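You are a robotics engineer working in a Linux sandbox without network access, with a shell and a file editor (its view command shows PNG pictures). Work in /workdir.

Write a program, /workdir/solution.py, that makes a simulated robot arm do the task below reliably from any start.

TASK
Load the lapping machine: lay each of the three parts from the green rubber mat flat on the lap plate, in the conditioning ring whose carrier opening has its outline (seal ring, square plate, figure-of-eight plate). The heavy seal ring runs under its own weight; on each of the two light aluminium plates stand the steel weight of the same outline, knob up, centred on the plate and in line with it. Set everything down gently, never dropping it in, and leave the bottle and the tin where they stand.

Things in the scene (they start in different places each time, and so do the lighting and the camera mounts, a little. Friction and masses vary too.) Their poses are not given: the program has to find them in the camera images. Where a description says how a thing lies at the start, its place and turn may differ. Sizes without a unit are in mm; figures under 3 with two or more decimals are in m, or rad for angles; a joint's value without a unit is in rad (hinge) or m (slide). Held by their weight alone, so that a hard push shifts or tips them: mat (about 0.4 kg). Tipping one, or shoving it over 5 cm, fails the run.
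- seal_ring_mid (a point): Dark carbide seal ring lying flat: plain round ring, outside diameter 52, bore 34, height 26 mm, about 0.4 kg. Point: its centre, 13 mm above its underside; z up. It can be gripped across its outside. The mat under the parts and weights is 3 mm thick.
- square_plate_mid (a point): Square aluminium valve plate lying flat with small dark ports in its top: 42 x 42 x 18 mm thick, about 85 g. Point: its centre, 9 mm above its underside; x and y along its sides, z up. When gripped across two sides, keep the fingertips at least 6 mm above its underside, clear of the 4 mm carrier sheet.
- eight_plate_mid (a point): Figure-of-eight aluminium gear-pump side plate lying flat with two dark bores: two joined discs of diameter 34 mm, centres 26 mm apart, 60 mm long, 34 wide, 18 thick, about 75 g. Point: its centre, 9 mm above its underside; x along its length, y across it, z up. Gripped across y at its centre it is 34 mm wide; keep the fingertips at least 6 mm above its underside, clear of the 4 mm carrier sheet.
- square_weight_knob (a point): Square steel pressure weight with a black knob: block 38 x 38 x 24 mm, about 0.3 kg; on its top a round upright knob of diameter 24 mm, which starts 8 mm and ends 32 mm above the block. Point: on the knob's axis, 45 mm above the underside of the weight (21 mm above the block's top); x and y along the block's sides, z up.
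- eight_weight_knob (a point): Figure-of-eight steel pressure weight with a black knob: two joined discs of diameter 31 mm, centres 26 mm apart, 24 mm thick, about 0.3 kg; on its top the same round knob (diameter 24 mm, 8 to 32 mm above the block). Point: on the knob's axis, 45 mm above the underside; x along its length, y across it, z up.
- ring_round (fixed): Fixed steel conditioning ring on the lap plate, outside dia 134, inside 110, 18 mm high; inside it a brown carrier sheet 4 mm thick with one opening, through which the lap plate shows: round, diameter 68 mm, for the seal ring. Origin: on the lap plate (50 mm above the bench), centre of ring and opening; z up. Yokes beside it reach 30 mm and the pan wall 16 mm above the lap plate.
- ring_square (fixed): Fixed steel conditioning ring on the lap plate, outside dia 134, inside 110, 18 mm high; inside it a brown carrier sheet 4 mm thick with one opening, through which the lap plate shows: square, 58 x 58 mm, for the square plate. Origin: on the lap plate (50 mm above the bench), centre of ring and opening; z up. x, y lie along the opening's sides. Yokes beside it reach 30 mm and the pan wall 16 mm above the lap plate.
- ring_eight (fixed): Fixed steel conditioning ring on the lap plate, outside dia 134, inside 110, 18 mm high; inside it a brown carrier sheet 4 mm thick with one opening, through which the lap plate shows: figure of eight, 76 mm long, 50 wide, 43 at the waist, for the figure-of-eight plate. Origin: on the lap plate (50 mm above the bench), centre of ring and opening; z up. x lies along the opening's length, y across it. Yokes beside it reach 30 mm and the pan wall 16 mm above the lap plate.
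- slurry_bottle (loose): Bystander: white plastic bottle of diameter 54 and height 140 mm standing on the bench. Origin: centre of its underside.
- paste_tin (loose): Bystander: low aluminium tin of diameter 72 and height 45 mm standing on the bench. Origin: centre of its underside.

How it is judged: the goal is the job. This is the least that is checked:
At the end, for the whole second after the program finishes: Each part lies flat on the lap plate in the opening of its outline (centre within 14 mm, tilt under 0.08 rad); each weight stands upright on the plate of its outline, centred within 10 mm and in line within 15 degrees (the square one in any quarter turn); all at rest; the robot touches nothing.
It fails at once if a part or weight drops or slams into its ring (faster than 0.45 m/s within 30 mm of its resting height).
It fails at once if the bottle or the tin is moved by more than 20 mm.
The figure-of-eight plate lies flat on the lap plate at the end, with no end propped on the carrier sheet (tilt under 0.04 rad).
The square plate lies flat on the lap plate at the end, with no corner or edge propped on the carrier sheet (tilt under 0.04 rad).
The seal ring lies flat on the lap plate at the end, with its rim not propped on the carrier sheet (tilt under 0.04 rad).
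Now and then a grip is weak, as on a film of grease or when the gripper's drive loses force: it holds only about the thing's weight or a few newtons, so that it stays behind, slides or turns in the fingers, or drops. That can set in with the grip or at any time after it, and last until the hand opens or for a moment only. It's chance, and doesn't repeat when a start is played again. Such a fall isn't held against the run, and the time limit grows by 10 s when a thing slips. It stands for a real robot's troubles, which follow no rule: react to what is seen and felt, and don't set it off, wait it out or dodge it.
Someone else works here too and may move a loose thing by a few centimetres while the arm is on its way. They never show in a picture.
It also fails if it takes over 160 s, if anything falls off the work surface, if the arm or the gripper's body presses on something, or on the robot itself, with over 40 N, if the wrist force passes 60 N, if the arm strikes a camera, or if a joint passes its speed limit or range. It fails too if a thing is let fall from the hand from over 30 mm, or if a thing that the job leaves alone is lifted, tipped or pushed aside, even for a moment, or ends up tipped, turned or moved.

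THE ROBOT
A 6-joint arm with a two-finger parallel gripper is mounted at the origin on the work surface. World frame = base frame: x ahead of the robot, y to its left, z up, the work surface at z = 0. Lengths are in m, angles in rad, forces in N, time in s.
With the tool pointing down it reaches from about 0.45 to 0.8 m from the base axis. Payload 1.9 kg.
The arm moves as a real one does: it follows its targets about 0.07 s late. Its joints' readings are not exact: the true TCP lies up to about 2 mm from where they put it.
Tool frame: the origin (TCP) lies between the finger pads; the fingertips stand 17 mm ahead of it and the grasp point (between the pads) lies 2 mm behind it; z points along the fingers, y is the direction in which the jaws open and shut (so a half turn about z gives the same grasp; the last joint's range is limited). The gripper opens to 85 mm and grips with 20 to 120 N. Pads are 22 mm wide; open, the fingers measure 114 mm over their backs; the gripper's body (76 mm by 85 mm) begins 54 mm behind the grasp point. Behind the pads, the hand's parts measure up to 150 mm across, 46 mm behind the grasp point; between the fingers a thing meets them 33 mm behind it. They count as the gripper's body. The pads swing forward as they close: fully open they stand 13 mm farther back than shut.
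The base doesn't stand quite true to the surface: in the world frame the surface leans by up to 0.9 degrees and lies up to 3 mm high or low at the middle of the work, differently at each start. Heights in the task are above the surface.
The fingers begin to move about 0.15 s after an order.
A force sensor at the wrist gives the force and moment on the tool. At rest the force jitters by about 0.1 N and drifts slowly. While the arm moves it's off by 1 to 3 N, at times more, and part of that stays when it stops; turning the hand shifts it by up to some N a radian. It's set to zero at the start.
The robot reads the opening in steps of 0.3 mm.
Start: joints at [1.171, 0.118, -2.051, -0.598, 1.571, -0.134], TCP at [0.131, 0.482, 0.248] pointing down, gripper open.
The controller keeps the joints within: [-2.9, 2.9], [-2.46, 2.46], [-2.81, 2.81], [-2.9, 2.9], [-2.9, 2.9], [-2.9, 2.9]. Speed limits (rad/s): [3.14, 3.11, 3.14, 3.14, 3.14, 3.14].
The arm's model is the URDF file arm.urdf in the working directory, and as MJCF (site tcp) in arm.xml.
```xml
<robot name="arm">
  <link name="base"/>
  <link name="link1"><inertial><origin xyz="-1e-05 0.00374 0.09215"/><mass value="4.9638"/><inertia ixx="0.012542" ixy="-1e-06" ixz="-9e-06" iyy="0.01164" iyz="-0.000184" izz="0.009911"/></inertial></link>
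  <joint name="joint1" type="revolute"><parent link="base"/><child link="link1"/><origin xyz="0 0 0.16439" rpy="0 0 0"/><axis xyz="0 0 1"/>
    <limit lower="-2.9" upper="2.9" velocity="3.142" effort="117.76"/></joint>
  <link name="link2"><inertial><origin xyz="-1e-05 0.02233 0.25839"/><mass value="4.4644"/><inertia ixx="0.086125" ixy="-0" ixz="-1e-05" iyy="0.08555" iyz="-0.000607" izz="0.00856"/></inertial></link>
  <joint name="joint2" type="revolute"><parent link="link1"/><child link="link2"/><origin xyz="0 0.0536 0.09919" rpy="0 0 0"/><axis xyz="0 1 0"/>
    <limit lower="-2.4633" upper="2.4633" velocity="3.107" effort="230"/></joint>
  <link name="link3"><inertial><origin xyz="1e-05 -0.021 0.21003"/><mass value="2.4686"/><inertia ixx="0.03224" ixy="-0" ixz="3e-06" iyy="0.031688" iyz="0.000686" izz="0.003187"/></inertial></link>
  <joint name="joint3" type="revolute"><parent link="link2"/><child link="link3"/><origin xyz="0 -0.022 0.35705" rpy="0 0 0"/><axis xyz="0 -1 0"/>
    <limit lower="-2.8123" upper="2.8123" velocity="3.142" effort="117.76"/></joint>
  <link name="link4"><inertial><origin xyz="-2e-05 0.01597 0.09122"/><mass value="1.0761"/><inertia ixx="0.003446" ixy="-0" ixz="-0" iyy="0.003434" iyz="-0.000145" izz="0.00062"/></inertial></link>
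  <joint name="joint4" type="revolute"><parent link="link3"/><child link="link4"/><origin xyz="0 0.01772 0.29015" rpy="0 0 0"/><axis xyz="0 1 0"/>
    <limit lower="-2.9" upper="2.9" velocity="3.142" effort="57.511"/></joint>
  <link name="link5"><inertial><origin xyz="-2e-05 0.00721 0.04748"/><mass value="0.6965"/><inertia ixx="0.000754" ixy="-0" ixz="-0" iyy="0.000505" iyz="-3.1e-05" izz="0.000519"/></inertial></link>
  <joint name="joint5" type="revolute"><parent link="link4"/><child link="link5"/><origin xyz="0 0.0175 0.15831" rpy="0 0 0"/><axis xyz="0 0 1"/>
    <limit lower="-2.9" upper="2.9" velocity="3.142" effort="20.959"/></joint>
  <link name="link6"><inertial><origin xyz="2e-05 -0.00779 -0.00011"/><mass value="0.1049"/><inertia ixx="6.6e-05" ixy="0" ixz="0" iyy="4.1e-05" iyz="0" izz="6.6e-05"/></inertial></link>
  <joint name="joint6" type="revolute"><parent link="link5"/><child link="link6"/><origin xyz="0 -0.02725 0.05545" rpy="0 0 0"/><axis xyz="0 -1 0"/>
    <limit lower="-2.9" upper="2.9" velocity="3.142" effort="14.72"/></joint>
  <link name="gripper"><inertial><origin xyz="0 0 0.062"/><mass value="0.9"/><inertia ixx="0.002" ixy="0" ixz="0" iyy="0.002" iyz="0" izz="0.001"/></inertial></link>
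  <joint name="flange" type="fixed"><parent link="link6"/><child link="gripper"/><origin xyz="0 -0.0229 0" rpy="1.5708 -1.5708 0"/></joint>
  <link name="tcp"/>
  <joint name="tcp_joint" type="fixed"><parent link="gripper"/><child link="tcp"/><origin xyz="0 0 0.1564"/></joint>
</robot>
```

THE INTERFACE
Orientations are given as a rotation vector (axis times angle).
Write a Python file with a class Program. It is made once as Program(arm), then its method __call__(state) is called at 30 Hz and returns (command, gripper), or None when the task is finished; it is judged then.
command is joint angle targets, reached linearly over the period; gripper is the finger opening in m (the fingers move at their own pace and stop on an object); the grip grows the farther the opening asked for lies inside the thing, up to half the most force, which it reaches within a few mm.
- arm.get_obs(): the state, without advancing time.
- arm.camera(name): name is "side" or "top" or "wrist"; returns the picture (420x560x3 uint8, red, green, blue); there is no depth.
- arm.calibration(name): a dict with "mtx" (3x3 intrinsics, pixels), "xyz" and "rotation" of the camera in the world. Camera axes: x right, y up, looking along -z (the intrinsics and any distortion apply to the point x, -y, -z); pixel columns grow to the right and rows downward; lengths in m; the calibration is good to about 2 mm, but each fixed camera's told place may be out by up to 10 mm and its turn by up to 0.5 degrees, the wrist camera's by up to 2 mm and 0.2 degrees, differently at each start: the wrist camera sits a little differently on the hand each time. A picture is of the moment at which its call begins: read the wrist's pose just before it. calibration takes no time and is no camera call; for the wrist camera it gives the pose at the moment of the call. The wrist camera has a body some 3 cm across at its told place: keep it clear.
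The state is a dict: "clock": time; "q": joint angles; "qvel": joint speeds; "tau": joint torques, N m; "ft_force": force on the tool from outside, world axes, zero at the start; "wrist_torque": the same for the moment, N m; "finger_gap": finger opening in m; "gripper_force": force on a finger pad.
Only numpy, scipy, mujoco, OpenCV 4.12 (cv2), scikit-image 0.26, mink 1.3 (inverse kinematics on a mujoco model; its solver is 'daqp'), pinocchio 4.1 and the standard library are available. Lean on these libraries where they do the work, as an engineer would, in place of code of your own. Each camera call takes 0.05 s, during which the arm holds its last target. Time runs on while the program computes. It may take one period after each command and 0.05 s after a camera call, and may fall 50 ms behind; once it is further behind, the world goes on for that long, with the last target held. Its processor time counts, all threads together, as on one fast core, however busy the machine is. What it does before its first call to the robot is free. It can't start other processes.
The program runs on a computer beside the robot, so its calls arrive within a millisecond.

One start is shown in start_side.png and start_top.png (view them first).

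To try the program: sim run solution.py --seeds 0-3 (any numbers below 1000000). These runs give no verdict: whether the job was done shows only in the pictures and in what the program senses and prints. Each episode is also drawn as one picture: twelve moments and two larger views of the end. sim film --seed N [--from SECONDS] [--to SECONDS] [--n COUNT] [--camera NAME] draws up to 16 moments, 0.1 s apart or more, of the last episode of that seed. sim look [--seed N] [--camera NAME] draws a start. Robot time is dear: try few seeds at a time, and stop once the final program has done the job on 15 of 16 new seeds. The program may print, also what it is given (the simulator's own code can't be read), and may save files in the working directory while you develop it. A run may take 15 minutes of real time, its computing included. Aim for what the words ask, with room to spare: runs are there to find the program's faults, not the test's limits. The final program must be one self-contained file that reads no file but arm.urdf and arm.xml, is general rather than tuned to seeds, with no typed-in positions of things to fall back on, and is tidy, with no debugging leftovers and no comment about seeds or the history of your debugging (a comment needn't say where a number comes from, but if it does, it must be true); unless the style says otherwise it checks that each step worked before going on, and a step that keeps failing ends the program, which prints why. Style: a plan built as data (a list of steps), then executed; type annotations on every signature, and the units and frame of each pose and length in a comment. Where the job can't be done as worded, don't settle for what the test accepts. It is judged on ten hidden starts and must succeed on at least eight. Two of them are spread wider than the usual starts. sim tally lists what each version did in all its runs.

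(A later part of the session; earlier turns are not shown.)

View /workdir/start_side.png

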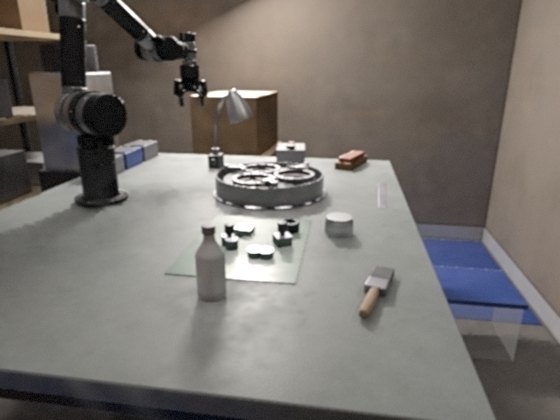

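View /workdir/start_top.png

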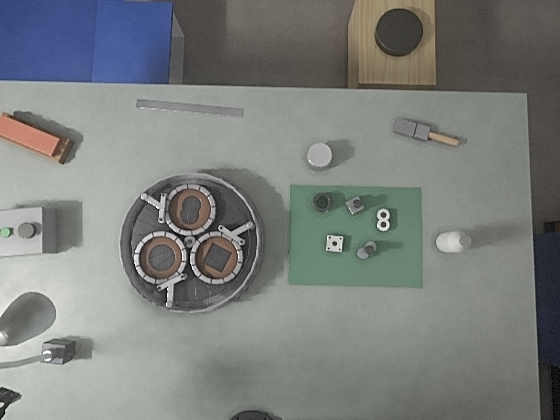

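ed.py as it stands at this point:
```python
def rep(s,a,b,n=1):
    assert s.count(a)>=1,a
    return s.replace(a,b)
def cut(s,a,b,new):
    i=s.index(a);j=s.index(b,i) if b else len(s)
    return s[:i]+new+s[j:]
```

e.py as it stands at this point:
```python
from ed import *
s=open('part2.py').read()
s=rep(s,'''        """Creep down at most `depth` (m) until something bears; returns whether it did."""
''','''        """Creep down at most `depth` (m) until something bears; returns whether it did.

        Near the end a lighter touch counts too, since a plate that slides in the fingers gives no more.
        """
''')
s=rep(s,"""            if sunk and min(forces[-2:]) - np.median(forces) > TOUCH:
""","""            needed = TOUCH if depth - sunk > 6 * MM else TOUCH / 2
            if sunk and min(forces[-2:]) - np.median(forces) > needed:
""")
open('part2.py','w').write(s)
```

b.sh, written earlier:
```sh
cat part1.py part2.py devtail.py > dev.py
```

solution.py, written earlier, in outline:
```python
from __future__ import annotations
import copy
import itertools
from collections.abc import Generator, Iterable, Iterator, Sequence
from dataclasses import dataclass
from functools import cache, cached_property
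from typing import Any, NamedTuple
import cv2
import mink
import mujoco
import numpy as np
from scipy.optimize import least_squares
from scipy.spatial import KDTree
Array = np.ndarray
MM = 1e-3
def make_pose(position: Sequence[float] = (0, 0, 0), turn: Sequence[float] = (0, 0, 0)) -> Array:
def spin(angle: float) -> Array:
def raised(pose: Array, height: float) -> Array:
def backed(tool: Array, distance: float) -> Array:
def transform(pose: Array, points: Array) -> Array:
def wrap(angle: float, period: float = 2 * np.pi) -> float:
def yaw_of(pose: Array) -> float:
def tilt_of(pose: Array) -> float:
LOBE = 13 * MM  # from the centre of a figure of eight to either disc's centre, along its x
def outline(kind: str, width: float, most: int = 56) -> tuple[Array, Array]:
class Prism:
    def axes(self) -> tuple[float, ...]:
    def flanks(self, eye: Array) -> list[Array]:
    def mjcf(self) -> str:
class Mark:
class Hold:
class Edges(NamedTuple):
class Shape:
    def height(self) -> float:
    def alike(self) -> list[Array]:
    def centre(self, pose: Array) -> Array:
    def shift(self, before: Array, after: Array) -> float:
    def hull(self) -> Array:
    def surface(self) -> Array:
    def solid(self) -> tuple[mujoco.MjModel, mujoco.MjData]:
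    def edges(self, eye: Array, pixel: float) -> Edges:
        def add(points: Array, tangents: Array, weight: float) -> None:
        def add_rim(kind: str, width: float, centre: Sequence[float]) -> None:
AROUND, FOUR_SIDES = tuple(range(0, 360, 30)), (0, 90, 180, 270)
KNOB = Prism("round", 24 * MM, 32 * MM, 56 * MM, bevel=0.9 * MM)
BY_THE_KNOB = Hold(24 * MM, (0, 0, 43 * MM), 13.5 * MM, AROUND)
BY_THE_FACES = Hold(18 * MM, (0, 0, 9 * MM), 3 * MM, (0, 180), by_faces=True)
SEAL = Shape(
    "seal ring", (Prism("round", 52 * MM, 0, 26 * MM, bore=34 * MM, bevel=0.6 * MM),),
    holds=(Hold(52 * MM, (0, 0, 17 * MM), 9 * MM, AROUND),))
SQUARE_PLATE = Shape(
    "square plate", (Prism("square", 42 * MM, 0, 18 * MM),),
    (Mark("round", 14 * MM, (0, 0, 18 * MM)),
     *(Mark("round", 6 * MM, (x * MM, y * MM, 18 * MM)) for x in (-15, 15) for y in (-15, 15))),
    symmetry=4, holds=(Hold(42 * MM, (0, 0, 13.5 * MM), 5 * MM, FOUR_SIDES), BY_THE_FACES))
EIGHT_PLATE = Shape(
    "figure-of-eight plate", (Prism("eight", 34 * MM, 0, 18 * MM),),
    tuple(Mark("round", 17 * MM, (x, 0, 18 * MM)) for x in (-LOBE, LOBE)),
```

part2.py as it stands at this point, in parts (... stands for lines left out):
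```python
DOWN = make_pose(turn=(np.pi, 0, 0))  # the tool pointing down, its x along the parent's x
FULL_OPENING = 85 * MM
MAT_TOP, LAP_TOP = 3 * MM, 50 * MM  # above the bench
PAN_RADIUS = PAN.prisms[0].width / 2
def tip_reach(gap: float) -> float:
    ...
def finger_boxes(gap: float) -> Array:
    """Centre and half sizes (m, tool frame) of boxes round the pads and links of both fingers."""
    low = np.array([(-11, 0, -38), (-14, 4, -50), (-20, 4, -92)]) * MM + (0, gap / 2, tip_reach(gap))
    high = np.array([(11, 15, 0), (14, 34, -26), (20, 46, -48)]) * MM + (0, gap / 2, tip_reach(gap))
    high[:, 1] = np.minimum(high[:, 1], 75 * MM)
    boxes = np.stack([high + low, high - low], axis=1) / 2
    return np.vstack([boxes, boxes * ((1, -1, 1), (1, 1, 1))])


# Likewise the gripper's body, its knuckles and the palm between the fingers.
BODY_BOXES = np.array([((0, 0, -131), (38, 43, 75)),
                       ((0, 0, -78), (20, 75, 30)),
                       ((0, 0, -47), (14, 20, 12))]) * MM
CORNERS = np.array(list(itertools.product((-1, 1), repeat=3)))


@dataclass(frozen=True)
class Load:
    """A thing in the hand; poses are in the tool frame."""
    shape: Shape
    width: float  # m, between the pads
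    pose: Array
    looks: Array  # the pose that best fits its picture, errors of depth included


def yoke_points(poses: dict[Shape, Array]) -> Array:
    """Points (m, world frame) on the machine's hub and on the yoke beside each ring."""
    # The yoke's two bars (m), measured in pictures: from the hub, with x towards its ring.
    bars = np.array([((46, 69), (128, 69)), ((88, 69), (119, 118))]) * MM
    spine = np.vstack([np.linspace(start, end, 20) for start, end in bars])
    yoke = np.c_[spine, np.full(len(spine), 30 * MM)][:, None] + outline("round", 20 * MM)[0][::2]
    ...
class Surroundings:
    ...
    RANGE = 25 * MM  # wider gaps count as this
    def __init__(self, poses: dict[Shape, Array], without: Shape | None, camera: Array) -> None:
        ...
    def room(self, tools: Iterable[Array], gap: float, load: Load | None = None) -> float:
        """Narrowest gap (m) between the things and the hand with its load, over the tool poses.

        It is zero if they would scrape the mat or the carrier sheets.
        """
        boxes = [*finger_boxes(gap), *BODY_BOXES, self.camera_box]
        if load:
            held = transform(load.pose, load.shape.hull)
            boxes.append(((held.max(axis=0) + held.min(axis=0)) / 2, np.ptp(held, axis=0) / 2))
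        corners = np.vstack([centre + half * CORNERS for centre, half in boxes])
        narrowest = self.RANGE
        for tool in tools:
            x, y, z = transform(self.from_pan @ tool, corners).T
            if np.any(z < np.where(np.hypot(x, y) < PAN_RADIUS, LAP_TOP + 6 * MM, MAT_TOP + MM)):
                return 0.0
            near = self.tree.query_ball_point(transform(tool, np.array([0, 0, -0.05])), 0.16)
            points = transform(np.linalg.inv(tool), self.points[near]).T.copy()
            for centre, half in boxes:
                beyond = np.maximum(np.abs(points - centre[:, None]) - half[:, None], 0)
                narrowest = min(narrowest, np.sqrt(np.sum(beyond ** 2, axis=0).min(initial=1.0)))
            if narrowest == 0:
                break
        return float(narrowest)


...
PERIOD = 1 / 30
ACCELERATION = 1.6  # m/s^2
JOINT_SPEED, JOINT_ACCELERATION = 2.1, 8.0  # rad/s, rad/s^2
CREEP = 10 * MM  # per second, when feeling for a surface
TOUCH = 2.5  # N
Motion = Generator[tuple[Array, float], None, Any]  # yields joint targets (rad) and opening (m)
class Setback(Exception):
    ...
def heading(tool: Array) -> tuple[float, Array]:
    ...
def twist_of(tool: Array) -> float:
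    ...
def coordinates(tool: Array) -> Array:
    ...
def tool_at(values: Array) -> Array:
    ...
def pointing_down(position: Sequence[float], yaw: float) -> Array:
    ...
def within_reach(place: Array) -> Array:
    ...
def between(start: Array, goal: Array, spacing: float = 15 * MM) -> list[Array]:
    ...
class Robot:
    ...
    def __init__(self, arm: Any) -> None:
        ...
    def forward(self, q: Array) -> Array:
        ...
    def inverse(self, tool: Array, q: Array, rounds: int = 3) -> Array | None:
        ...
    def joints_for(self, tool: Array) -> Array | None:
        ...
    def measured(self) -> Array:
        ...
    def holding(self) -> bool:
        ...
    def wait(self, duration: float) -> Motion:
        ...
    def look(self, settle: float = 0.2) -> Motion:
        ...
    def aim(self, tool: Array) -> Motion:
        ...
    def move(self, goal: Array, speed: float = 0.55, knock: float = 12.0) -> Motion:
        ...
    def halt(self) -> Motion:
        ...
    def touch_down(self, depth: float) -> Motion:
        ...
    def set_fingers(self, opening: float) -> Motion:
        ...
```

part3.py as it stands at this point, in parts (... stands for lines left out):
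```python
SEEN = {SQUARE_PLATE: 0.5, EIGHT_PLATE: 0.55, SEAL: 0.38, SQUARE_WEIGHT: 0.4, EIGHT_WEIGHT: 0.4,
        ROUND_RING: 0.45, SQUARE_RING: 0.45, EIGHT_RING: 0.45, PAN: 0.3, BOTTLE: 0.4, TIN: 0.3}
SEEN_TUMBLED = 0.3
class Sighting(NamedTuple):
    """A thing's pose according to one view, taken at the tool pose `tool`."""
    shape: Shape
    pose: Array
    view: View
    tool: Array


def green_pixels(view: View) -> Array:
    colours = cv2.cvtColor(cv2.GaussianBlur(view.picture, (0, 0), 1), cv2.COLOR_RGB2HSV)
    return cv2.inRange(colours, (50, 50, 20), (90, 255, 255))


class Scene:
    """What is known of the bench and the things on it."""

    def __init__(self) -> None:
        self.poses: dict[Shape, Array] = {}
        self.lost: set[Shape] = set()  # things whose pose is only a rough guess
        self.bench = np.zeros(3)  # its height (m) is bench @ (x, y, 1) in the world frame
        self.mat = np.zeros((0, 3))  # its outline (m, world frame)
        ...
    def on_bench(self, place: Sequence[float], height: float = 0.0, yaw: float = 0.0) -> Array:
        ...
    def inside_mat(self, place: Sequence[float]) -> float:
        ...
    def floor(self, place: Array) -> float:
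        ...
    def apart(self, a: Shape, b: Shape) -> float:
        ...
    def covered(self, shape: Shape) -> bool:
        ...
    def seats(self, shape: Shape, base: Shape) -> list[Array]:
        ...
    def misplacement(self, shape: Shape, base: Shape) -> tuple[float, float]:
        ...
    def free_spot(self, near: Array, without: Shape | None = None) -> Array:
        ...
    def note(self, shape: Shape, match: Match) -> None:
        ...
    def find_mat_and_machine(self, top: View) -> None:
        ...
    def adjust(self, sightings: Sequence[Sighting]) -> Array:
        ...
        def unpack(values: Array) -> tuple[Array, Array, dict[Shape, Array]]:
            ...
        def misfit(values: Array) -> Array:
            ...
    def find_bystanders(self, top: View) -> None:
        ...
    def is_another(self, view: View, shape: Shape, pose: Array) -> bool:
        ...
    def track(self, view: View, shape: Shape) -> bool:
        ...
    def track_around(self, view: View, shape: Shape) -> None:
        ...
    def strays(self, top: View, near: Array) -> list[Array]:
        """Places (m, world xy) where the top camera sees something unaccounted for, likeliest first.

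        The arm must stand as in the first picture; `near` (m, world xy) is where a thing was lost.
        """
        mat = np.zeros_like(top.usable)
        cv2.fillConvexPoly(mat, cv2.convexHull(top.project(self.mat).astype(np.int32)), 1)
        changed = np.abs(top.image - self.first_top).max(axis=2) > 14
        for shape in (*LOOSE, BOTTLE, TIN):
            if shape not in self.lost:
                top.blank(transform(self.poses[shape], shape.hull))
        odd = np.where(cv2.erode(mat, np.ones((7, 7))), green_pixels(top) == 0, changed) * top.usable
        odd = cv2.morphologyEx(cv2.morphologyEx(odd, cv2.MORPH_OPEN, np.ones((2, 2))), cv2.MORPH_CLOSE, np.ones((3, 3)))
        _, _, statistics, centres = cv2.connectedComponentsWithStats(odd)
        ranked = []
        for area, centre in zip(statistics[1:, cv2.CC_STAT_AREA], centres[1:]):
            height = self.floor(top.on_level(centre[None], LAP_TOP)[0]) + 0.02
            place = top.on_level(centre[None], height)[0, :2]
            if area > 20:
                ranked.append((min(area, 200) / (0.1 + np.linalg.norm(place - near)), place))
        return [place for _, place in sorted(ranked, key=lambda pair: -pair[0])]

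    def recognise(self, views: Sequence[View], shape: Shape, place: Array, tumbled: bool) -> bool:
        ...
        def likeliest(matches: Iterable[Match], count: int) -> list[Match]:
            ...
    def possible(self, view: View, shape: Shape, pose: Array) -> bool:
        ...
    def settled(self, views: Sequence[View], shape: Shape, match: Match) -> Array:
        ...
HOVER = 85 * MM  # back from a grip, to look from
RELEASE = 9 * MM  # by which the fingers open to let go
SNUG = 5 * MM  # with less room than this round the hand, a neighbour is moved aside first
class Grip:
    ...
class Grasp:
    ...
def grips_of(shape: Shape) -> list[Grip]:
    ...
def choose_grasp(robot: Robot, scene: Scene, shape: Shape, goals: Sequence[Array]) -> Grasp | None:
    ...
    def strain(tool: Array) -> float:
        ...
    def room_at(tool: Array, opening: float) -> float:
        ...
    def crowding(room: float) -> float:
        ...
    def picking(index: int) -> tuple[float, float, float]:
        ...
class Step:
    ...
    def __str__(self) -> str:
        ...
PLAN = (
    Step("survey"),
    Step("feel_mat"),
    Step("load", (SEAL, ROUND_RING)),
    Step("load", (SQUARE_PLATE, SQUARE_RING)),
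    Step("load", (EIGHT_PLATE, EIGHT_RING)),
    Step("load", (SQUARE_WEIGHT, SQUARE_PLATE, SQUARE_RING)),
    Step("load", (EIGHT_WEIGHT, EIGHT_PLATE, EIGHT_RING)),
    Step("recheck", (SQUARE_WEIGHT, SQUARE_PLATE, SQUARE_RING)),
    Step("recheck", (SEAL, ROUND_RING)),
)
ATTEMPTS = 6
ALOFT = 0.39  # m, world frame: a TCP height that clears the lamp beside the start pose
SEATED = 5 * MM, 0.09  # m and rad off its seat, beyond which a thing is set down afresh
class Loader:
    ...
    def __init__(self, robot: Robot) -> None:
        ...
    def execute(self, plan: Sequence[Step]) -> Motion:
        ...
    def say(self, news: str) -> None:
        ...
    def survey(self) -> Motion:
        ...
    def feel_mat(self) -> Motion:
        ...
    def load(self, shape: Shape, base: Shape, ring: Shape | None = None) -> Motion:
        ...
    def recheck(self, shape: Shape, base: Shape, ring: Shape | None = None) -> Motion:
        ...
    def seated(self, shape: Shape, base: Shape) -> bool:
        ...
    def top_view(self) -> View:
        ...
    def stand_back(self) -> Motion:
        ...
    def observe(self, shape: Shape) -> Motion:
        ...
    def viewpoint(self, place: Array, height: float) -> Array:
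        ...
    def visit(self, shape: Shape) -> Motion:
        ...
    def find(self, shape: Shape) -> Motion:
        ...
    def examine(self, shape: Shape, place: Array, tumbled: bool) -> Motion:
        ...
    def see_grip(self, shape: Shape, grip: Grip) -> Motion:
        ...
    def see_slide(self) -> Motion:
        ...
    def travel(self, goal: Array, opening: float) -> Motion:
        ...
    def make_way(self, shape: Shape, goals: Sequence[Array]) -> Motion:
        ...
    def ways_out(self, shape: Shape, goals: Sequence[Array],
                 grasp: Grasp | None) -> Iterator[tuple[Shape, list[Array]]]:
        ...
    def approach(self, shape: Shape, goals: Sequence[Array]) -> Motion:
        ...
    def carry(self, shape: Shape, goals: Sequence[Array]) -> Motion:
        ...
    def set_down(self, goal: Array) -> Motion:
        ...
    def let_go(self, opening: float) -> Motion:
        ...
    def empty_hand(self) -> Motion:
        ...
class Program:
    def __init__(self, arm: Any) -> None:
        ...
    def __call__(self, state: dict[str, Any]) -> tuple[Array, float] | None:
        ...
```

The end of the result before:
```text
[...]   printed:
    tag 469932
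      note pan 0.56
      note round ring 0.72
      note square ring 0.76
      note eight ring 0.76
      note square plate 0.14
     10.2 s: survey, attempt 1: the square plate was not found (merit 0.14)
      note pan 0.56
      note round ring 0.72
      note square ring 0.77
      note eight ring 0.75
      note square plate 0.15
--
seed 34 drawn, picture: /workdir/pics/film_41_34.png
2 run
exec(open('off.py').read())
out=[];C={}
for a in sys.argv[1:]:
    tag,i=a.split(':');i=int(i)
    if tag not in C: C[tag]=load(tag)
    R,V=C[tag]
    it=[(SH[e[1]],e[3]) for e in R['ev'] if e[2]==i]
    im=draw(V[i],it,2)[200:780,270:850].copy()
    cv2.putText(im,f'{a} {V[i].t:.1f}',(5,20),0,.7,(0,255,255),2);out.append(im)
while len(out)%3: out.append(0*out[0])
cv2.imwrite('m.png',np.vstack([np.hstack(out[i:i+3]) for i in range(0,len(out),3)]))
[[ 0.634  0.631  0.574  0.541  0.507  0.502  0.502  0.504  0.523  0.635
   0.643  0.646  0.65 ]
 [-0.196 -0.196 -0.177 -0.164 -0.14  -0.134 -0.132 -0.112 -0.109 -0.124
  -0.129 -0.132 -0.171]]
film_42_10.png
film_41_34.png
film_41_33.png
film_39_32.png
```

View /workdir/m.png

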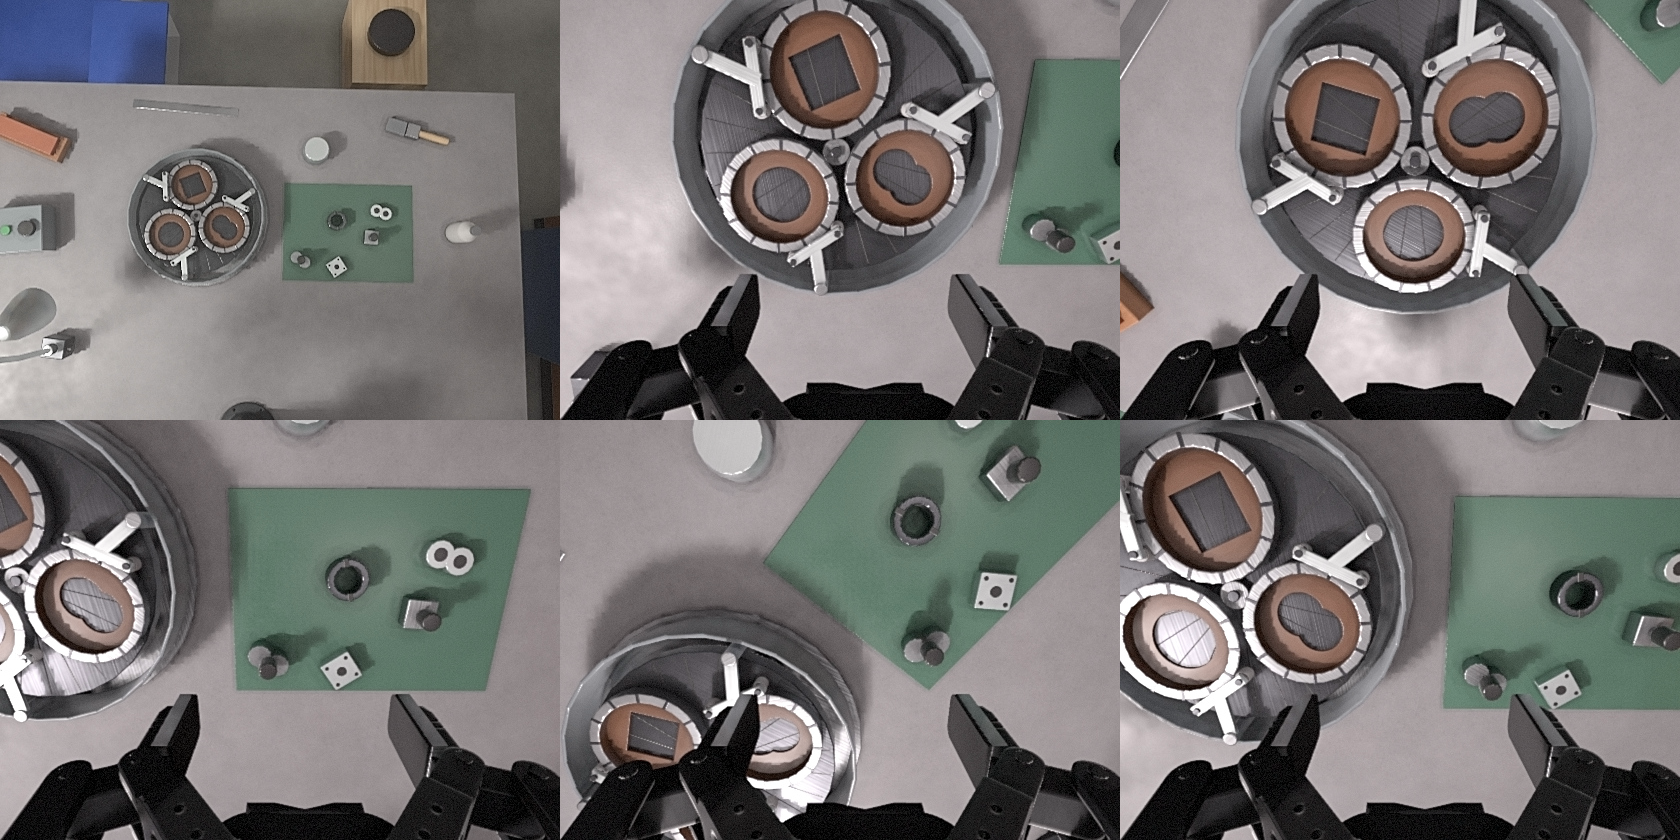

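```bash
cd /workdir; cat > g.py <<'EOF'
import pickle,numpy as np,cv2,glob
from solution import *
for f in sorted(glob.glob('d/run_*.pk')):
    R=pickle.load(open(f,'rb'));p,c=R['views'][0][:2]
    try: p=cv2.imdecode(p,1)
    except Exception: pass
    if p is None: continue
    v=View(p,c);b=cv2.GaussianBlur(p.astype(np.float32),(0,0),1)
    r,g,bl=np.moveaxis(b,2,0);ex=(g-(r+bl)/2)/(g+20);ex2=(g-np.maximum(r,bl))/(g+20)
    m=(ex2>0.05).astype(np.uint8);cs,_=cv2.findContours(m,0,2);cs=sorted(cs,key=cv2.contourArea)[::-1]
    h=cv2.convexHull(cs[0]);M=np.zeros_like(m);cv2.fillConvexPoly(M,h,1)
    ins=cv2.erode(M,np.ones((7,7)))>0;ring=(cv2.dilate(M,np.ones((25,25)))>0)&~(cv2.dilate(M,np.ones((7,7)))>0)
    print(f[6:12],'in',np.percentile(ex2[ins],[15,50,95]).round(2),'out',np.percentile(ex2[ring],[50,99.5]).round(3),(np.array(cv2.minAreaRect(v.on_level(h[:,0],.003)[:,:2].astype(np.float32))[1])*1e3).round(),'2nd',cv2.contourArea(cs[1]) if len(cs)>1 else 0,cv2.contourArea(cs[0]),'old',(np.ptp(R['mat'],axis=0)[:2]*1e3).round() if 'mat' in R and len(R['mat']) else '', 'oldcover',(green_pixels(v)[ins]>0).mean().round(2))
EOF
python3 g.py
```

View /workdir/pics/film_42_10.png

```text
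453776 in [0.1  0.12 0.13] out [-0.01   0.002] [362. 272.] 2nd 2.5 12301.0 old [259. 350.] oldcover 0.8
456592 in [0.1  0.11 0.13] out [0.011 0.021] [277. 369.] 2nd 81.5 13784.5 old [259. 350.] oldcover 0.83
459332 in [0.11 0.13 0.14] out [-0.013  0.   ] [273. 364.] 2nd 102.5 12668.5 old [262. 354.] oldcover 0.87
467320 in [0.1  0.11 0.12] out [-0.013  0.005] [272. 361.] 2nd 64.5 13032.0 old [258. 346.] oldcover 0.83
467580 in [0.1  0.12 0.13] out [0.    0.005] [364. 272.] 2nd 130.0 13449.5 old [260. 349.] oldcover 0.61
469932 in [0.09 0.1  0.11] out [-0.026 -0.018] [361. 270.] 2nd 109.0 12406.0 old [148.  87.] oldcover 0.04
474200 in [0.11 0.13 0.14] out [0.006 0.009] [371. 279.] 2nd 115.0 12958.5 old [262. 356.] oldcover 0.86
476117 in [0.12 0.14 0.15] out [-0.025 -0.013] [366. 274.] 2nd 51.5 13172.5 old [261. 353.] oldcover 0.86
478867 in [0.11 0.13 0.13] out [0.012 0.023] [275. 365.] 2nd 102.0 12852.0 old [259. 348.] oldcover 0.84
480067 in [0.08 0.11 0.11] out [-0.013  0.003] [270. 363.] 2nd 3.5 12317.0 old [259. 347.] oldcover 0.64
494373 in [0.11 0.13 0.14] out [-0.006  0.01 ] [365. 275.] 2nd 132.0 12824.5 old [260. 349.] oldcover 0.87
502982 in [0.1  0.13 0.13] out [0.006 0.012] [369. 278.] 2nd 119.5 13716.5 old [259. 352.] oldcover 0.8
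506380 in [0.12 0.14 0.15] out [-0.     0.008] [371. 280.] 2nd 0 13398.0 old [264. 354.] oldcover 0.85
```

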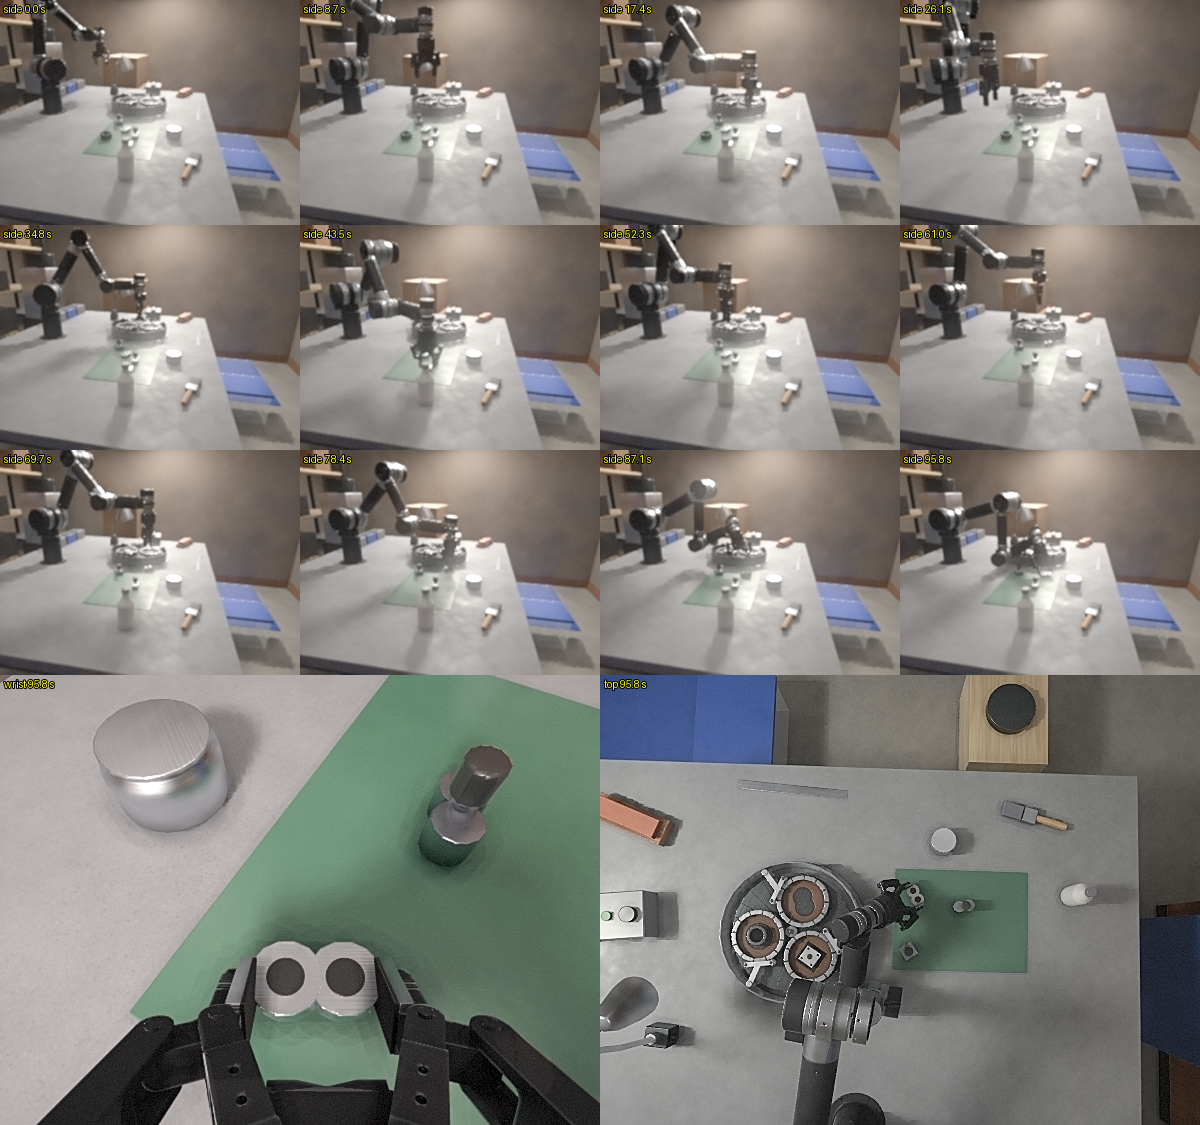

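```bash
cd /workdir; cat arm.xml; cat o*.txt | grep " note " | awk '{m=$NF; $NF=""; k=$0; if(!(k in lo)||m<lo[k])lo[k]=m; s[k]+=m; n[k]++} END{for(k in lo)print k,lo[k],s[k]/n[k],n[k]}'; python3 - <<'EOF'
import pickle,glob,numpy as np
for f in sorted(glob.glob('d/run_*.pk')):
    P=pickle.load(open(f,'rb')).get('poses',{})
    print([ (k,(P[k][:2,3]*1e3).round()) for k in ('bottle','tin','pan') if k in P])
EOF
```

```text
<mujoco model="arm">
  <compiler angle="radian" eulerseq="XYZ"/>
  <worldbody>
    <body name="link1" pos="0 0 0.16439" euler="0 0 0">
      <joint name="joint1" axis="0 0 1" range="-2.9 2.9" armature="2.7"/>
      <inertial pos="-1e-05 0.00374 0.09215" mass="4.9638" fullinertia="0.012542 0.01164 0.009911 -1e-06 -9e-06 -0.000184"/>
      <body name="link2" pos="0 0.0536 0.09919" euler="0 0 0">
        <joint name="joint2" axis="0 1 0" range="-2.4633 2.4633" armature="7.08"/>
        <inertial pos="-1e-05 0.02233 0.25839" mass="4.4644" fullinertia="0.086125 0.08555 0.00856 -0 -1e-05 -0.000607"/>
        <body name="link3" pos="0 -0.022 0.35705" euler="0 0 0">
          <joint name="joint3" axis="0 -1 0" range="-2.8123 2.8123" armature="2.45"/>
          <inertial pos="1e-05 -0.021 0.21003" mass="2.4686" fullinertia="0.03224 0.031688 0.003187 -0 3e-06 0.000686"/>
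          <body name="link4" pos="0 0.01772 0.29015" euler="0 0 0">
            <joint name="joint4" axis="0 1 0" range="-2.9 2.9" armature="0.511"/>
            <inertial pos="-2e-05 0.01597 0.09122" mass="1.0761" fullinertia="0.003446 0.003434 0.00062 -0 -0 -0.000145"/>
            <body name="link5" pos="0 0.0175 0.15831" euler="0 0 0">
              <joint name="joint5" axis="0 0 1" range="-2.9 2.9" armature="0.273"/>
              <inertial pos="-2e-05 0.00721 0.04748" mass="0.6965" fullinertia="0.000754 0.000505 0.000519 -0 -0 -3.1e-05"/>
              <body name="link6" pos="0 -0.02725 0.05545" euler="0 0 0">
                <joint name="joint6" axis="0 -1 0" range="-2.9 2.9" armature="0.228"/>
                <inertial pos="2e-05 -0.00779 -0.00011" mass="0.1049" fullinertia="6.6e-05 4.1e-05 6.6e-05 0 0 0"/>
                <body name="gripper" pos="0 -0.0229 0" euler="1.5708 -1.5708 0">
                  <inertial pos="0 0 0.062" mass="0.9" diaginertia="0.002 0.002 0.001"/>
                  <site name="tcp" pos="0 0 0.1564"/>
                </body>
              </body>
            </body>
          </body>
        </body>
      </body>
    </body>
  </worldbody>
</mujoco>note square plate  0.12 0.613125 32
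note bottle  0.50 0.609615 26
note figure-of-eight plate  0.69 0.808846 26
note tin  0.45 0.534231 26
note round ring  0.60 0.698437 32
note square weight  0.55 0.66 26
note seal ring  0.47 0.590385 26
note pan  0.50 0.588125 32
note figure-of-eight weight  0.58 0.668077 26
note eight ring  0.58 0.708125 32
note square ring  0.59 0.695625 32
[('bottle', array([ 562., -584.])), ('tin', array([ 756., -228.])), ('pan', array([575., 139.]))]
[('bottle', array([ 521., -536.])), ('tin', array([ 756., -218.])), ('pan', array([563., 157.]))]
[('bottle', array([ 558., -529.])), ('tin', array([ 796., -192.])), ('pan', array([516., 174.]))]
[('bottle', array([ 607., -525.])), ('tin', array([ 742., -176.])), ('pan', array([597., 194.]))]
[('bottle', array([ 548., -546.])), ('tin', array([ 778., -152.])), ('pan', array([503., 193.]))]
[('pan', array([566., 140.]))]
[('bottle', array([ 583., -524.])), ('tin', array([ 759., -135.])), ('pan', array([540., 231.]))]
[('bottle', array([ 575., -549.])), ('tin', array([ 795., -188.])), ('pan', array([520., 161.]))]
[('bottle', array([ 573., -541.])), ('tin', array([ 786., -186.])), ('pan', array([538., 177.]))]
[('bottle', array([ 548., -580.])), ('tin', array([ 762., -153.])), ('pan', array([539., 231.]))]
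[('bottle', array([ 527., -559.])), ('tin', array([ 746., -221.])), ('pan', array([577., 145.]))]
[('bottle', array([ 569., -575.])), ('tin', array([ 775., -185.])), ('pan', array([513., 189.]))]
[('bottle', array([ 500., -546.])), ('tin', array([ 795., -172.])), ('pan', array([593., 199.]))]
```

```bash
cd /workdir; cat > e.py <<'EOF'
from ed import *
s=open('part2.py').read()
s=rep(s,'''CORNERS = np.array(list(itertools.product((-1, 1), repeat=3)))
''','''CORNERS = np.array(list(itertools.product((-1, 1), repeat=3)))
WRIST_RADIUS = 65 * MM  # round the wrist's axis, with a margin


def wrist_axis(tool: Array) -> Array:
    """Points (m, world frame) from the last joint back to the fourth, which dips as the hand leans."""
    last = transform(tool, np.array([0, 0, -179 * MM]))
    # The wrist lies square to the tool, in an upright plane that passes 67 mm beside the base's axis.
    bearing = np.arctan2(last[1], last[0]) - np.arcsin(67 * MM / np.hypot(last[0], last[1]))
    inwards = np.cross(spin(bearing)[:3, 1], tool[:3, 2])
    return last + np.outer(np.linspace(0, 214 * MM, 5), inwards / np.linalg.norm(inwards))
''')
s=rep(s,'''between the things and the hand with its load, over the tool poses.''','''between the things and the wrist, hand and load, over the tool poses.''')
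s=rep(s,'''            near = self.tree''','''            wrist = wrist_axis(tool)
            wrist_gap = min(self.tree.query(wrist, distance_upper_bound=0.1)[0].min(), wrist[:, 2].min())
            narrowest = np.clip(wrist_gap - WRIST_RADIUS, 0, narrowest)
            near = self.tree''')
open('part2.py','w').write(s)
s=open('part3.py').read()
s=cut(s,"def green_pixels","class Scene",'''def green_pixels(view: View) -> Array:
    """Mask of what is greener than the bench, which fills most of the picture; glare pales the mat."""
    red, green, blue = cv2.split(cv2.GaussianBlur(view.picture.astype(np.float32), (0, 0), 1))
    greenness = (green - np.maximum(red, blue)) / (green + 20)
    return (greenness > np.median(greenness) + 0.055).astype(np.uint8)


''')
open('part3.py','w').write(s)
EOF
python3 e.py; sh b.sh; cat > g2.py <<'EOF'
import pickle,numpy as np,cv2,glob
from solution import *
np.set_printoptions(precision=3,suppress=True)
m=mujoco.MjModel.from_xml_path('arm.xml');d=mujoco.MjData(m)
for q in ([.2,-.3,-1.6,-.3,1.57,0],[0,.6,-1.4,-.2,1.0,1],[-.5,.7,-1.2,.3,2.1,-1]):
    d.qpos=q;mujoco.mj_forward(m,d);T=np.eye(4);T[:3,3]=d.site_xpos[0];T[:3,:3]=d.site_xmat[0].reshape(3,3)
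    print(wrist_axis(T)[[0,-1]].ravel(),d.body('link6').xpos,d.body('link4').xpos)
ims=[]
for f in sorted(glob.glob('d/run_*.pk')):
    R=pickle.load(open(f,'rb'));p,c=R['views'][0][:2]
    try: p=cv2.imdecode(p,1)
    except Exception: pass
    v=View(p,c);s=Scene();s.find_mat_and_machine(v);print(f,np.array(cv2.minAreaRect(s.mat[:,:2].astype(np.float32))[1]),s.mat.min(0),s.mat.max(0))
    ims.append(green_pixels(v)*255)
cv2.imwrite('m.png',cv2.resize(np.vstack([np.hstack(ims[i:i+4]) for i in (0,4,8)]),None,fx=.7,fy=.7))
EOF
python3 g2.py
```

View /workdir/m.png

```text
[0.348 0.139 0.775 0.172 0.103 0.659] [0.348 0.139 0.775] [0.161 0.083 0.682]
[0.668 0.052 0.366 0.459 0.057 0.412] [0.668 0.052 0.367] [0.465 0.049 0.438]
[ 0.621 -0.247  0.298  0.466 -0.167  0.422] [ 0.621 -0.247  0.298] [ 0.466 -0.199  0.443]
d/run_453776.pk [0.365 0.273] [ 0.411 -0.444  0.003] [ 0.683 -0.079  0.003]
d/run_456592.pk [0.274 0.364] [ 0.391 -0.45   0.003] [ 0.666 -0.085  0.003]
d/run_459332.pk [0.274 0.366] [ 0.405 -0.452  0.003] [ 0.68  -0.086  0.003]
d/run_467320.pk [0.273 0.362] [ 0.391 -0.432  0.003] [ 0.665 -0.07   0.003]
d/run_467580.pk [0.363 0.273] [ 0.395 -0.45   0.003] [ 0.668 -0.087  0.003]
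d/run_469932.pk [0.273 0.364] [ 0.396 -0.453  0.003] [ 0.67  -0.089  0.003]
d/run_474200.pk [0.368 0.277] [ 0.395 -0.456  0.003] [ 0.673 -0.088  0.003]
d/run_476117.pk [0.368 0.277] [ 0.395 -0.434  0.003] [ 0.673 -0.066  0.003]
d/run_478867.pk [0.271 0.362] [ 0.392 -0.447  0.003] [ 0.664 -0.084  0.003]
d/run_480067.pk [0.271 0.365] [ 0.399 -0.458  0.003] [ 0.67  -0.094  0.003]
d/run_494373.pk [0.365 0.276] [ 0.384 -0.443  0.003] [ 0.661 -0.078  0.003]
d/run_502982.pk [0.366 0.277] [ 0.395 -0.447  0.003] [ 0.673 -0.081  0.003]
d/run_506380.pk [0.371 0.28 ] [ 0.403 -0.443  0.003] [ 0.683 -0.072  0.003]
```

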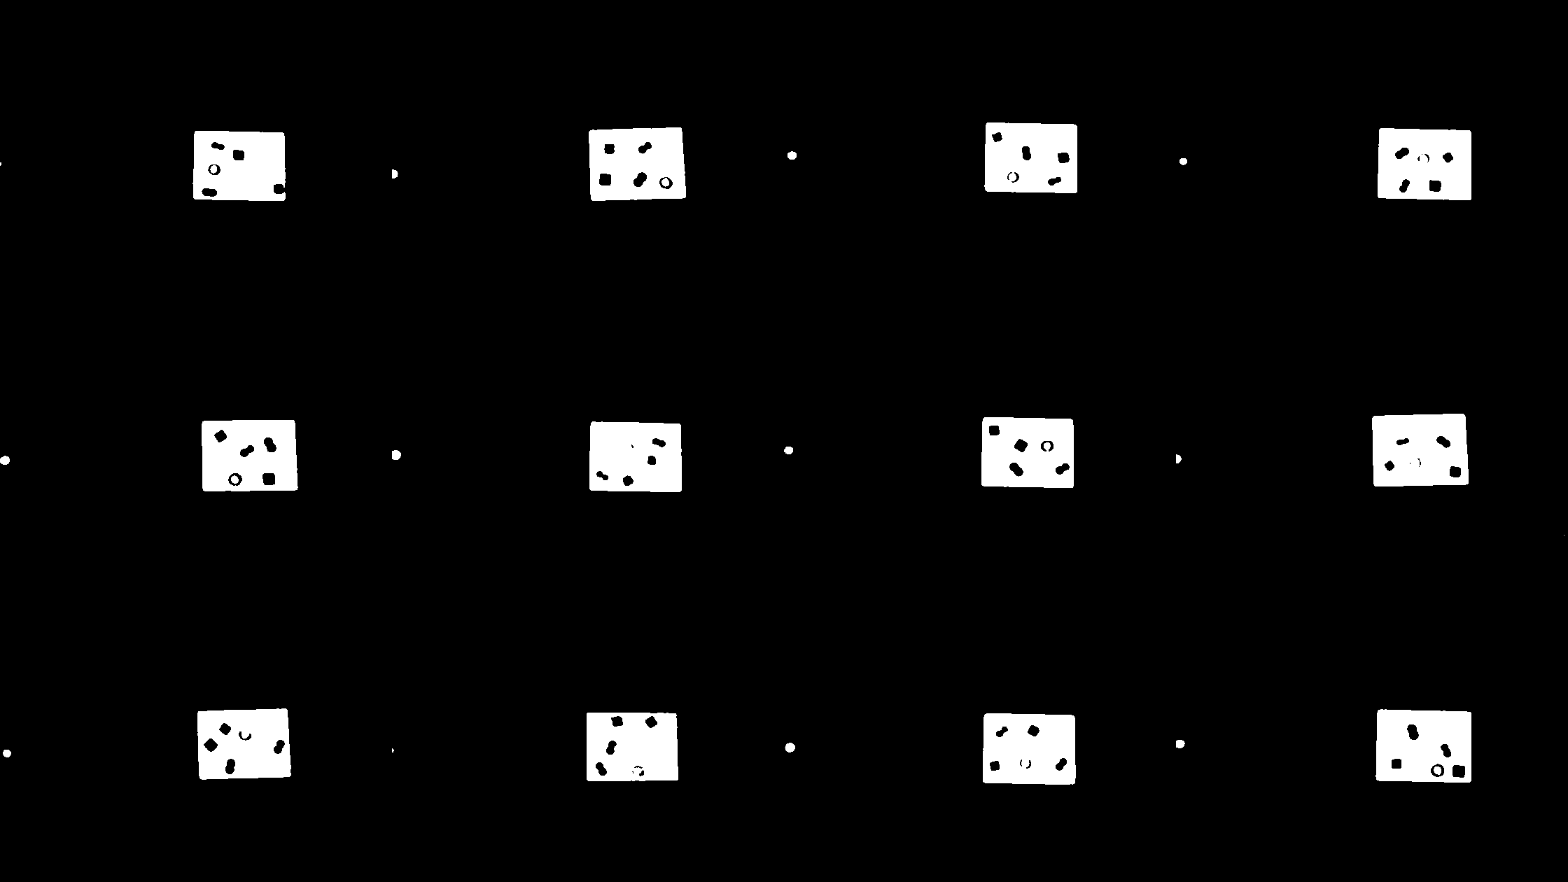

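```bash
cd /workdir; cat > e.py <<'EOF'
from ed import *
s=open('part2.py').read()
s=rep(s,"np.array([0, 0, -179 * MM])","np.array([0, 0, -206.5 * MM])")
open('part2.py','w').write(s)
s=open('part3.py').read()
s=rep(s,'''        for shape in (*LOOSE, BOTTLE, TIN):
            if shape not in self.lost:
                top.blank(transform(self.poses[shape], shape.hull))
        odd = np.where(cv2.erode(mat, np.ones((7, 7))), green_pixels(top) == 0, changed) * top.usable
''','''        dark = top.image[..., 1] < np.median(top.image[mat > 0, 1]) - 32
        for shape in (*LOOSE, BOTTLE, TIN):
            if shape not in self.lost:
                top.blank(transform(self.poses[shape], shape.hull))
        odd = np.where(cv2.erode(mat, np.ones((9, 9))), dark | (green_pixels(top) == 0), changed) * top.usable
''')
open('part3.py','w').write(s)
EOF
python3 e.py; sh b.sh; sed -i 's/ims.append(green_pixels(v)\*255)/mat=np.zeros_like(v.usable);cv2.fillConvexPoly(mat,cv2.convexHull(v.project(s.mat).astype(np.int32)),1);ims.append((cv2.erode(mat,np.ones((9,9)))*((v.image[...,1]<np.median(v.image[mat>0,1])-32)|(green_pixels(v)==0))*255)[150:320,250:450])/; s/fx=.7,fy=.7/fx=1.5,fy=1.5/' g2.py; python3 g2.py | head -3
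(cat dev.py; echo "SALT=0;SPAN=(.13,.33);WHO=[0,1,2,3,4];NDROP=2"; cat inject.py) > inj.py;cat dev.py nudge.py > ndg.py
sim run ndg.py --seeds 34 > o34.txt; sim run inj.py --seeds 10 > o10b.txt; cat o34.txt o10b.txt | grep -v -E "track.*True.*\] $|note|printed|drawn|held.*False|grasp.*room 25.0 cost 0.0| grip v" |uniq
```

View /workdir/m.png

```text
[0.334 0.136 0.798 0.157 0.1   0.682] [0.348 0.139 0.775] [0.161 0.083 0.682]
[0.674 0.067 0.389 0.465 0.067 0.437] [0.668 0.052 0.367] [0.465 0.049 0.438]
[ 0.627 -0.266  0.317  0.475 -0.183  0.443] [ 0.621 -0.247  0.298] [ 0.466 -0.199  0.443]
seed 34: ran (94.36 s, 4.79 s of it while the program computed)
  peaks (forces smoothed over 0.04 s; joint_speed as a share of its limit): {'wrist_N': 8.54, 'joint_speed': 0.66}
    tag 469932
       16.5 touch True sunk 9.0 of 19 [-1.3  3.2  7.9]
       17.2 NUDGE seal ring 40
       18.9 track v9 seal ring True s=0.53 vis=1.00 [-14.2  38.1] MOVED
     18.9 s: load seal ring -> round ring, attempt 1: the seal ring or a neighbour has moved
       27.8 touch True sunk 6.8 of 13 [-1.6 -0.   5. ]
     29.1 s: the seal ring is 0.7 mm and 0.0 degrees off its seat
       29.1 NUDGE square plate 21
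       31.4 track v18 square plate True s=0.87 vis=1.00 [  5.7 -22. ] MOVED
     31.4 s: load square plate -> square ring, attempt 1: the square plate or a neighbour has moved
       39.6 touch True sunk 8.4 of 13 [-0.7 -0.   5.2]
     40.8 s: the square plate is 1.5 mm and 0.4 degrees off its seat
       40.8 grasp figure-of-eight plate open 52 room 2.4 cost 0.0 w 34
     40.8 s: moving the square weight to a free spot on the mat first
       40.8 NUDGE square weight 21
       43.7 track v27 square weight True s=0.76 vis=1.00 [ 18.3 -10.6] MOVED
     43.7 s: load figure-of-eight plate -> eight ring, attempt 1: the square weight or a neighbour has moved
       43.7 grasp figure-of-eight plate open 52 room 3.2 cost 0.0 w 34
     43.7 s: moving the square weight to a free spot on the mat first
       50.7 touch True sunk 6.9 of 13 [-1.   0.9  4.9]
       51.9 grasp figure-of-eight plate open 52 room 18.3 cost 0.0 w 34
       51.9 NUDGE figure-of-eight plate 36
       53.9 track v35 figure-of-eight plate True s=0.87 vis=0.88 [-37.3   0.7] MOVED
     53.9 s: load figure-of-eight plate -> eight ring, attempt 2: the figure-of-eight plate or a neighbour has moved
       53.9 grasp figure-of-eight plate open 52 room 18.0 cost 0.0 w 34
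       62.0 touch True sunk 7.8 of 13 [-1.6  0.1  9. ]
     63.3 s: the figure-of-eight plate is 0.6 mm and 0.4 degrees off its seat
       64.8 track v44 figure-of-eight plate False s=0.30 vis=0.51 [0. 0.] 
       75.0 touch True sunk 7.8 of 13 [-1.  -0.3  3.4]
     76.3 s: the square weight is 1.4 mm and 0.1 degrees off its seat
       77.6 NUDGE figure-of-eight weight 44
       79.4 track v53 figure-of-eight weight True s=0.79 vis=1.00 [ 40.3 -18.8] MOVED
     79.4 s: load figure-of-eight weight -> figure-of-eight plate -> eight ring, attempt 1: the figure-of-eight weight or a neighbour has moved
       89.3 touch True sunk 7.3 of 13 [-1.3 -0.   4.6]
     90.6 s: the figure-of-eight weight is 1.3 mm and 0.8 degrees off its seat
     92.9 s: the machine is loaded
    bench [ 0.6  3.9 -1. ] mount [ 1.1 -0.1 -0. ] top [3.3 5.3 0. ]
1 run
seed 10: ran (140.88 s, 12.58 s of it while the program computed)
  peaks (forces smoothed over 0.04 s; joint_speed as a share of its limit): {'wrist_N': 11.88, 'joint_speed': 0.68}
    tag 508116
       16.6 touch True sunk 8.1 of 19 [-4.4  1.   7.3]
       27.0 touch True sunk 8.1 of 13 [-1.1 -0.6  3.4]
     28.2 s: the seal ring is 1.0 mm and 0.0 degrees off its seat
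       39.0 touch True sunk 9.3 of 13 [-1.9 -0.3 10.9]
     40.3 s: the square plate is 2.0 mm and 0.0 degrees off its seat
       40.3 grasp figure-of-eight plate open 52 room 11.7 cost 0.0 w 34
       47.5 INJECT figure-of-eight plate 0.2550648116986719
       47.7 WEAK 16.48928314447403 0.033768
     48.1 s: load figure-of-eight plate -> eight ring, attempt 1: the figure-of-eight plate slipped out of the fingers
       51.7 recognise [27, 28, 29] figure-of-eight plate False [556.9  61.2] False 0.0 [556.9  61.2  54. ]
       61.0 recognise [31, 32, 33] figure-of-eight plate True [596.  -73.7] True 0.85 [604.7 -62.8  20.6]
     61.0 s: found the figure-of-eight plate, tilted by 179 degrees
       61.0 grasp figure-of-eight plate None
       61.0 grasp figure-of-eight plate open 78 room 16.5 cost 8.1 w 60
     61.0 s: moving the figure-of-eight plate to a free spot on the mat first
       61.0 grasp figure-of-eight plate open 78 room 16.5 cost 8.1 w 60
       72.5 touch True sunk 5.4 of 13 [-0.7  0.3  6.1]
       75.0 grasp figure-of-eight plate None
       75.0 grasp figure-of-eight plate open 78 room 24.9 cost 8.1 w 60
     75.0 s: moving the figure-of-eight plate to a free spot on the mat first
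       75.0 grasp figure-of-eight plate open 78 room 24.9 cost 8.1 w 60
       85.7 touch True sunk 7.0 of 13 [-0.9  0.5  5.7]
       97.5 touch True sunk 8.7 of 13 [-1.1 -0.2  6.8]
     98.8 s: the figure-of-eight plate is 2.0 mm and 0.1 degrees off its seat
      107.0 WEAK 37.51258671283722 0.02278
      107.1 held v59 square weight True -0.8 s=0.08
    107.1 s: the square weight has shifted in the fingers
      109.5 touch True sunk 18.1 of 31 [-1.1  0.6  4.1]
    110.8 s: the square weight is 1.6 mm and 1.8 degrees off its seat
      119.2 INJECT figure-of-eight weight 0.19459466094824818
      119.4 WEAK 10.067405551671982 0.023584
    119.8 s: load figure-of-eight weight -> figure-of-eight plate -> eight ring, attempt 1: the figure-of-eight weight slipped out of the fingers
      123.2 recognise [67, 68, 69] figure-of-eight weight False [573.8 119.2] False 0.04 [573.8 119.2  54.4]
      131.7 recognise [71, 72, 73] figure-of-eight weight True [560.3  55.9] True 0.47 [570.6  75.   70.2]
    131.7 s: found the figure-of-eight weight, tilted by 91 degrees
      131.7 grasp figure-of-eight weight None
      135.3 grasp figure-of-eight weight None
    135.3 s: load figure-of-eight weight -> figure-of-eight plate -> eight ring, attempt 2: there is no room to grip the figure-of-eight weight
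      135.3 grasp figure-of-eight weight None
      136.6 grasp figure-of-eight weight None
    136.6 s: load figure-of-eight weight -> figure-of-eight plate -> eight ring, attempt 3: there is no room to grip the figure-of-eight weight
      136.6 grasp figure-of-eight weight None
      137.4 grasp figure-of-eight weight None
    137.4 s: load figure-of-eight weight -> figure-of-eight plate -> eight ring, attempt 4: there is no room to grip the figure-of-eight weight
      137.4 grasp figure-of-eight weight None
      138.3 grasp figure-of-eight weight None
    138.3 s: load figure-of-eight weight -> figure-of-eight plate -> eight ring, attempt 5: there is no room to grip the figure-of-eight weight
      138.3 grasp figure-of-eight weight None
      139.3 grasp figure-of-eight weight None
    139.3 s: load figure-of-eight weight -> figure-of-eight plate -> eight ring, attempt 6: there is no room to grip the figure-of-eight weight
    139.3 s: stopped, because 'load figure-of-eight weight -> figure-of-eight plate -> eight ring' failed 6 times
    bench [-7.9  8.4  7.9] mount [ 1.   1.3 -0.5] top [ 2.6 -1.8 -0. ]
1 run
```

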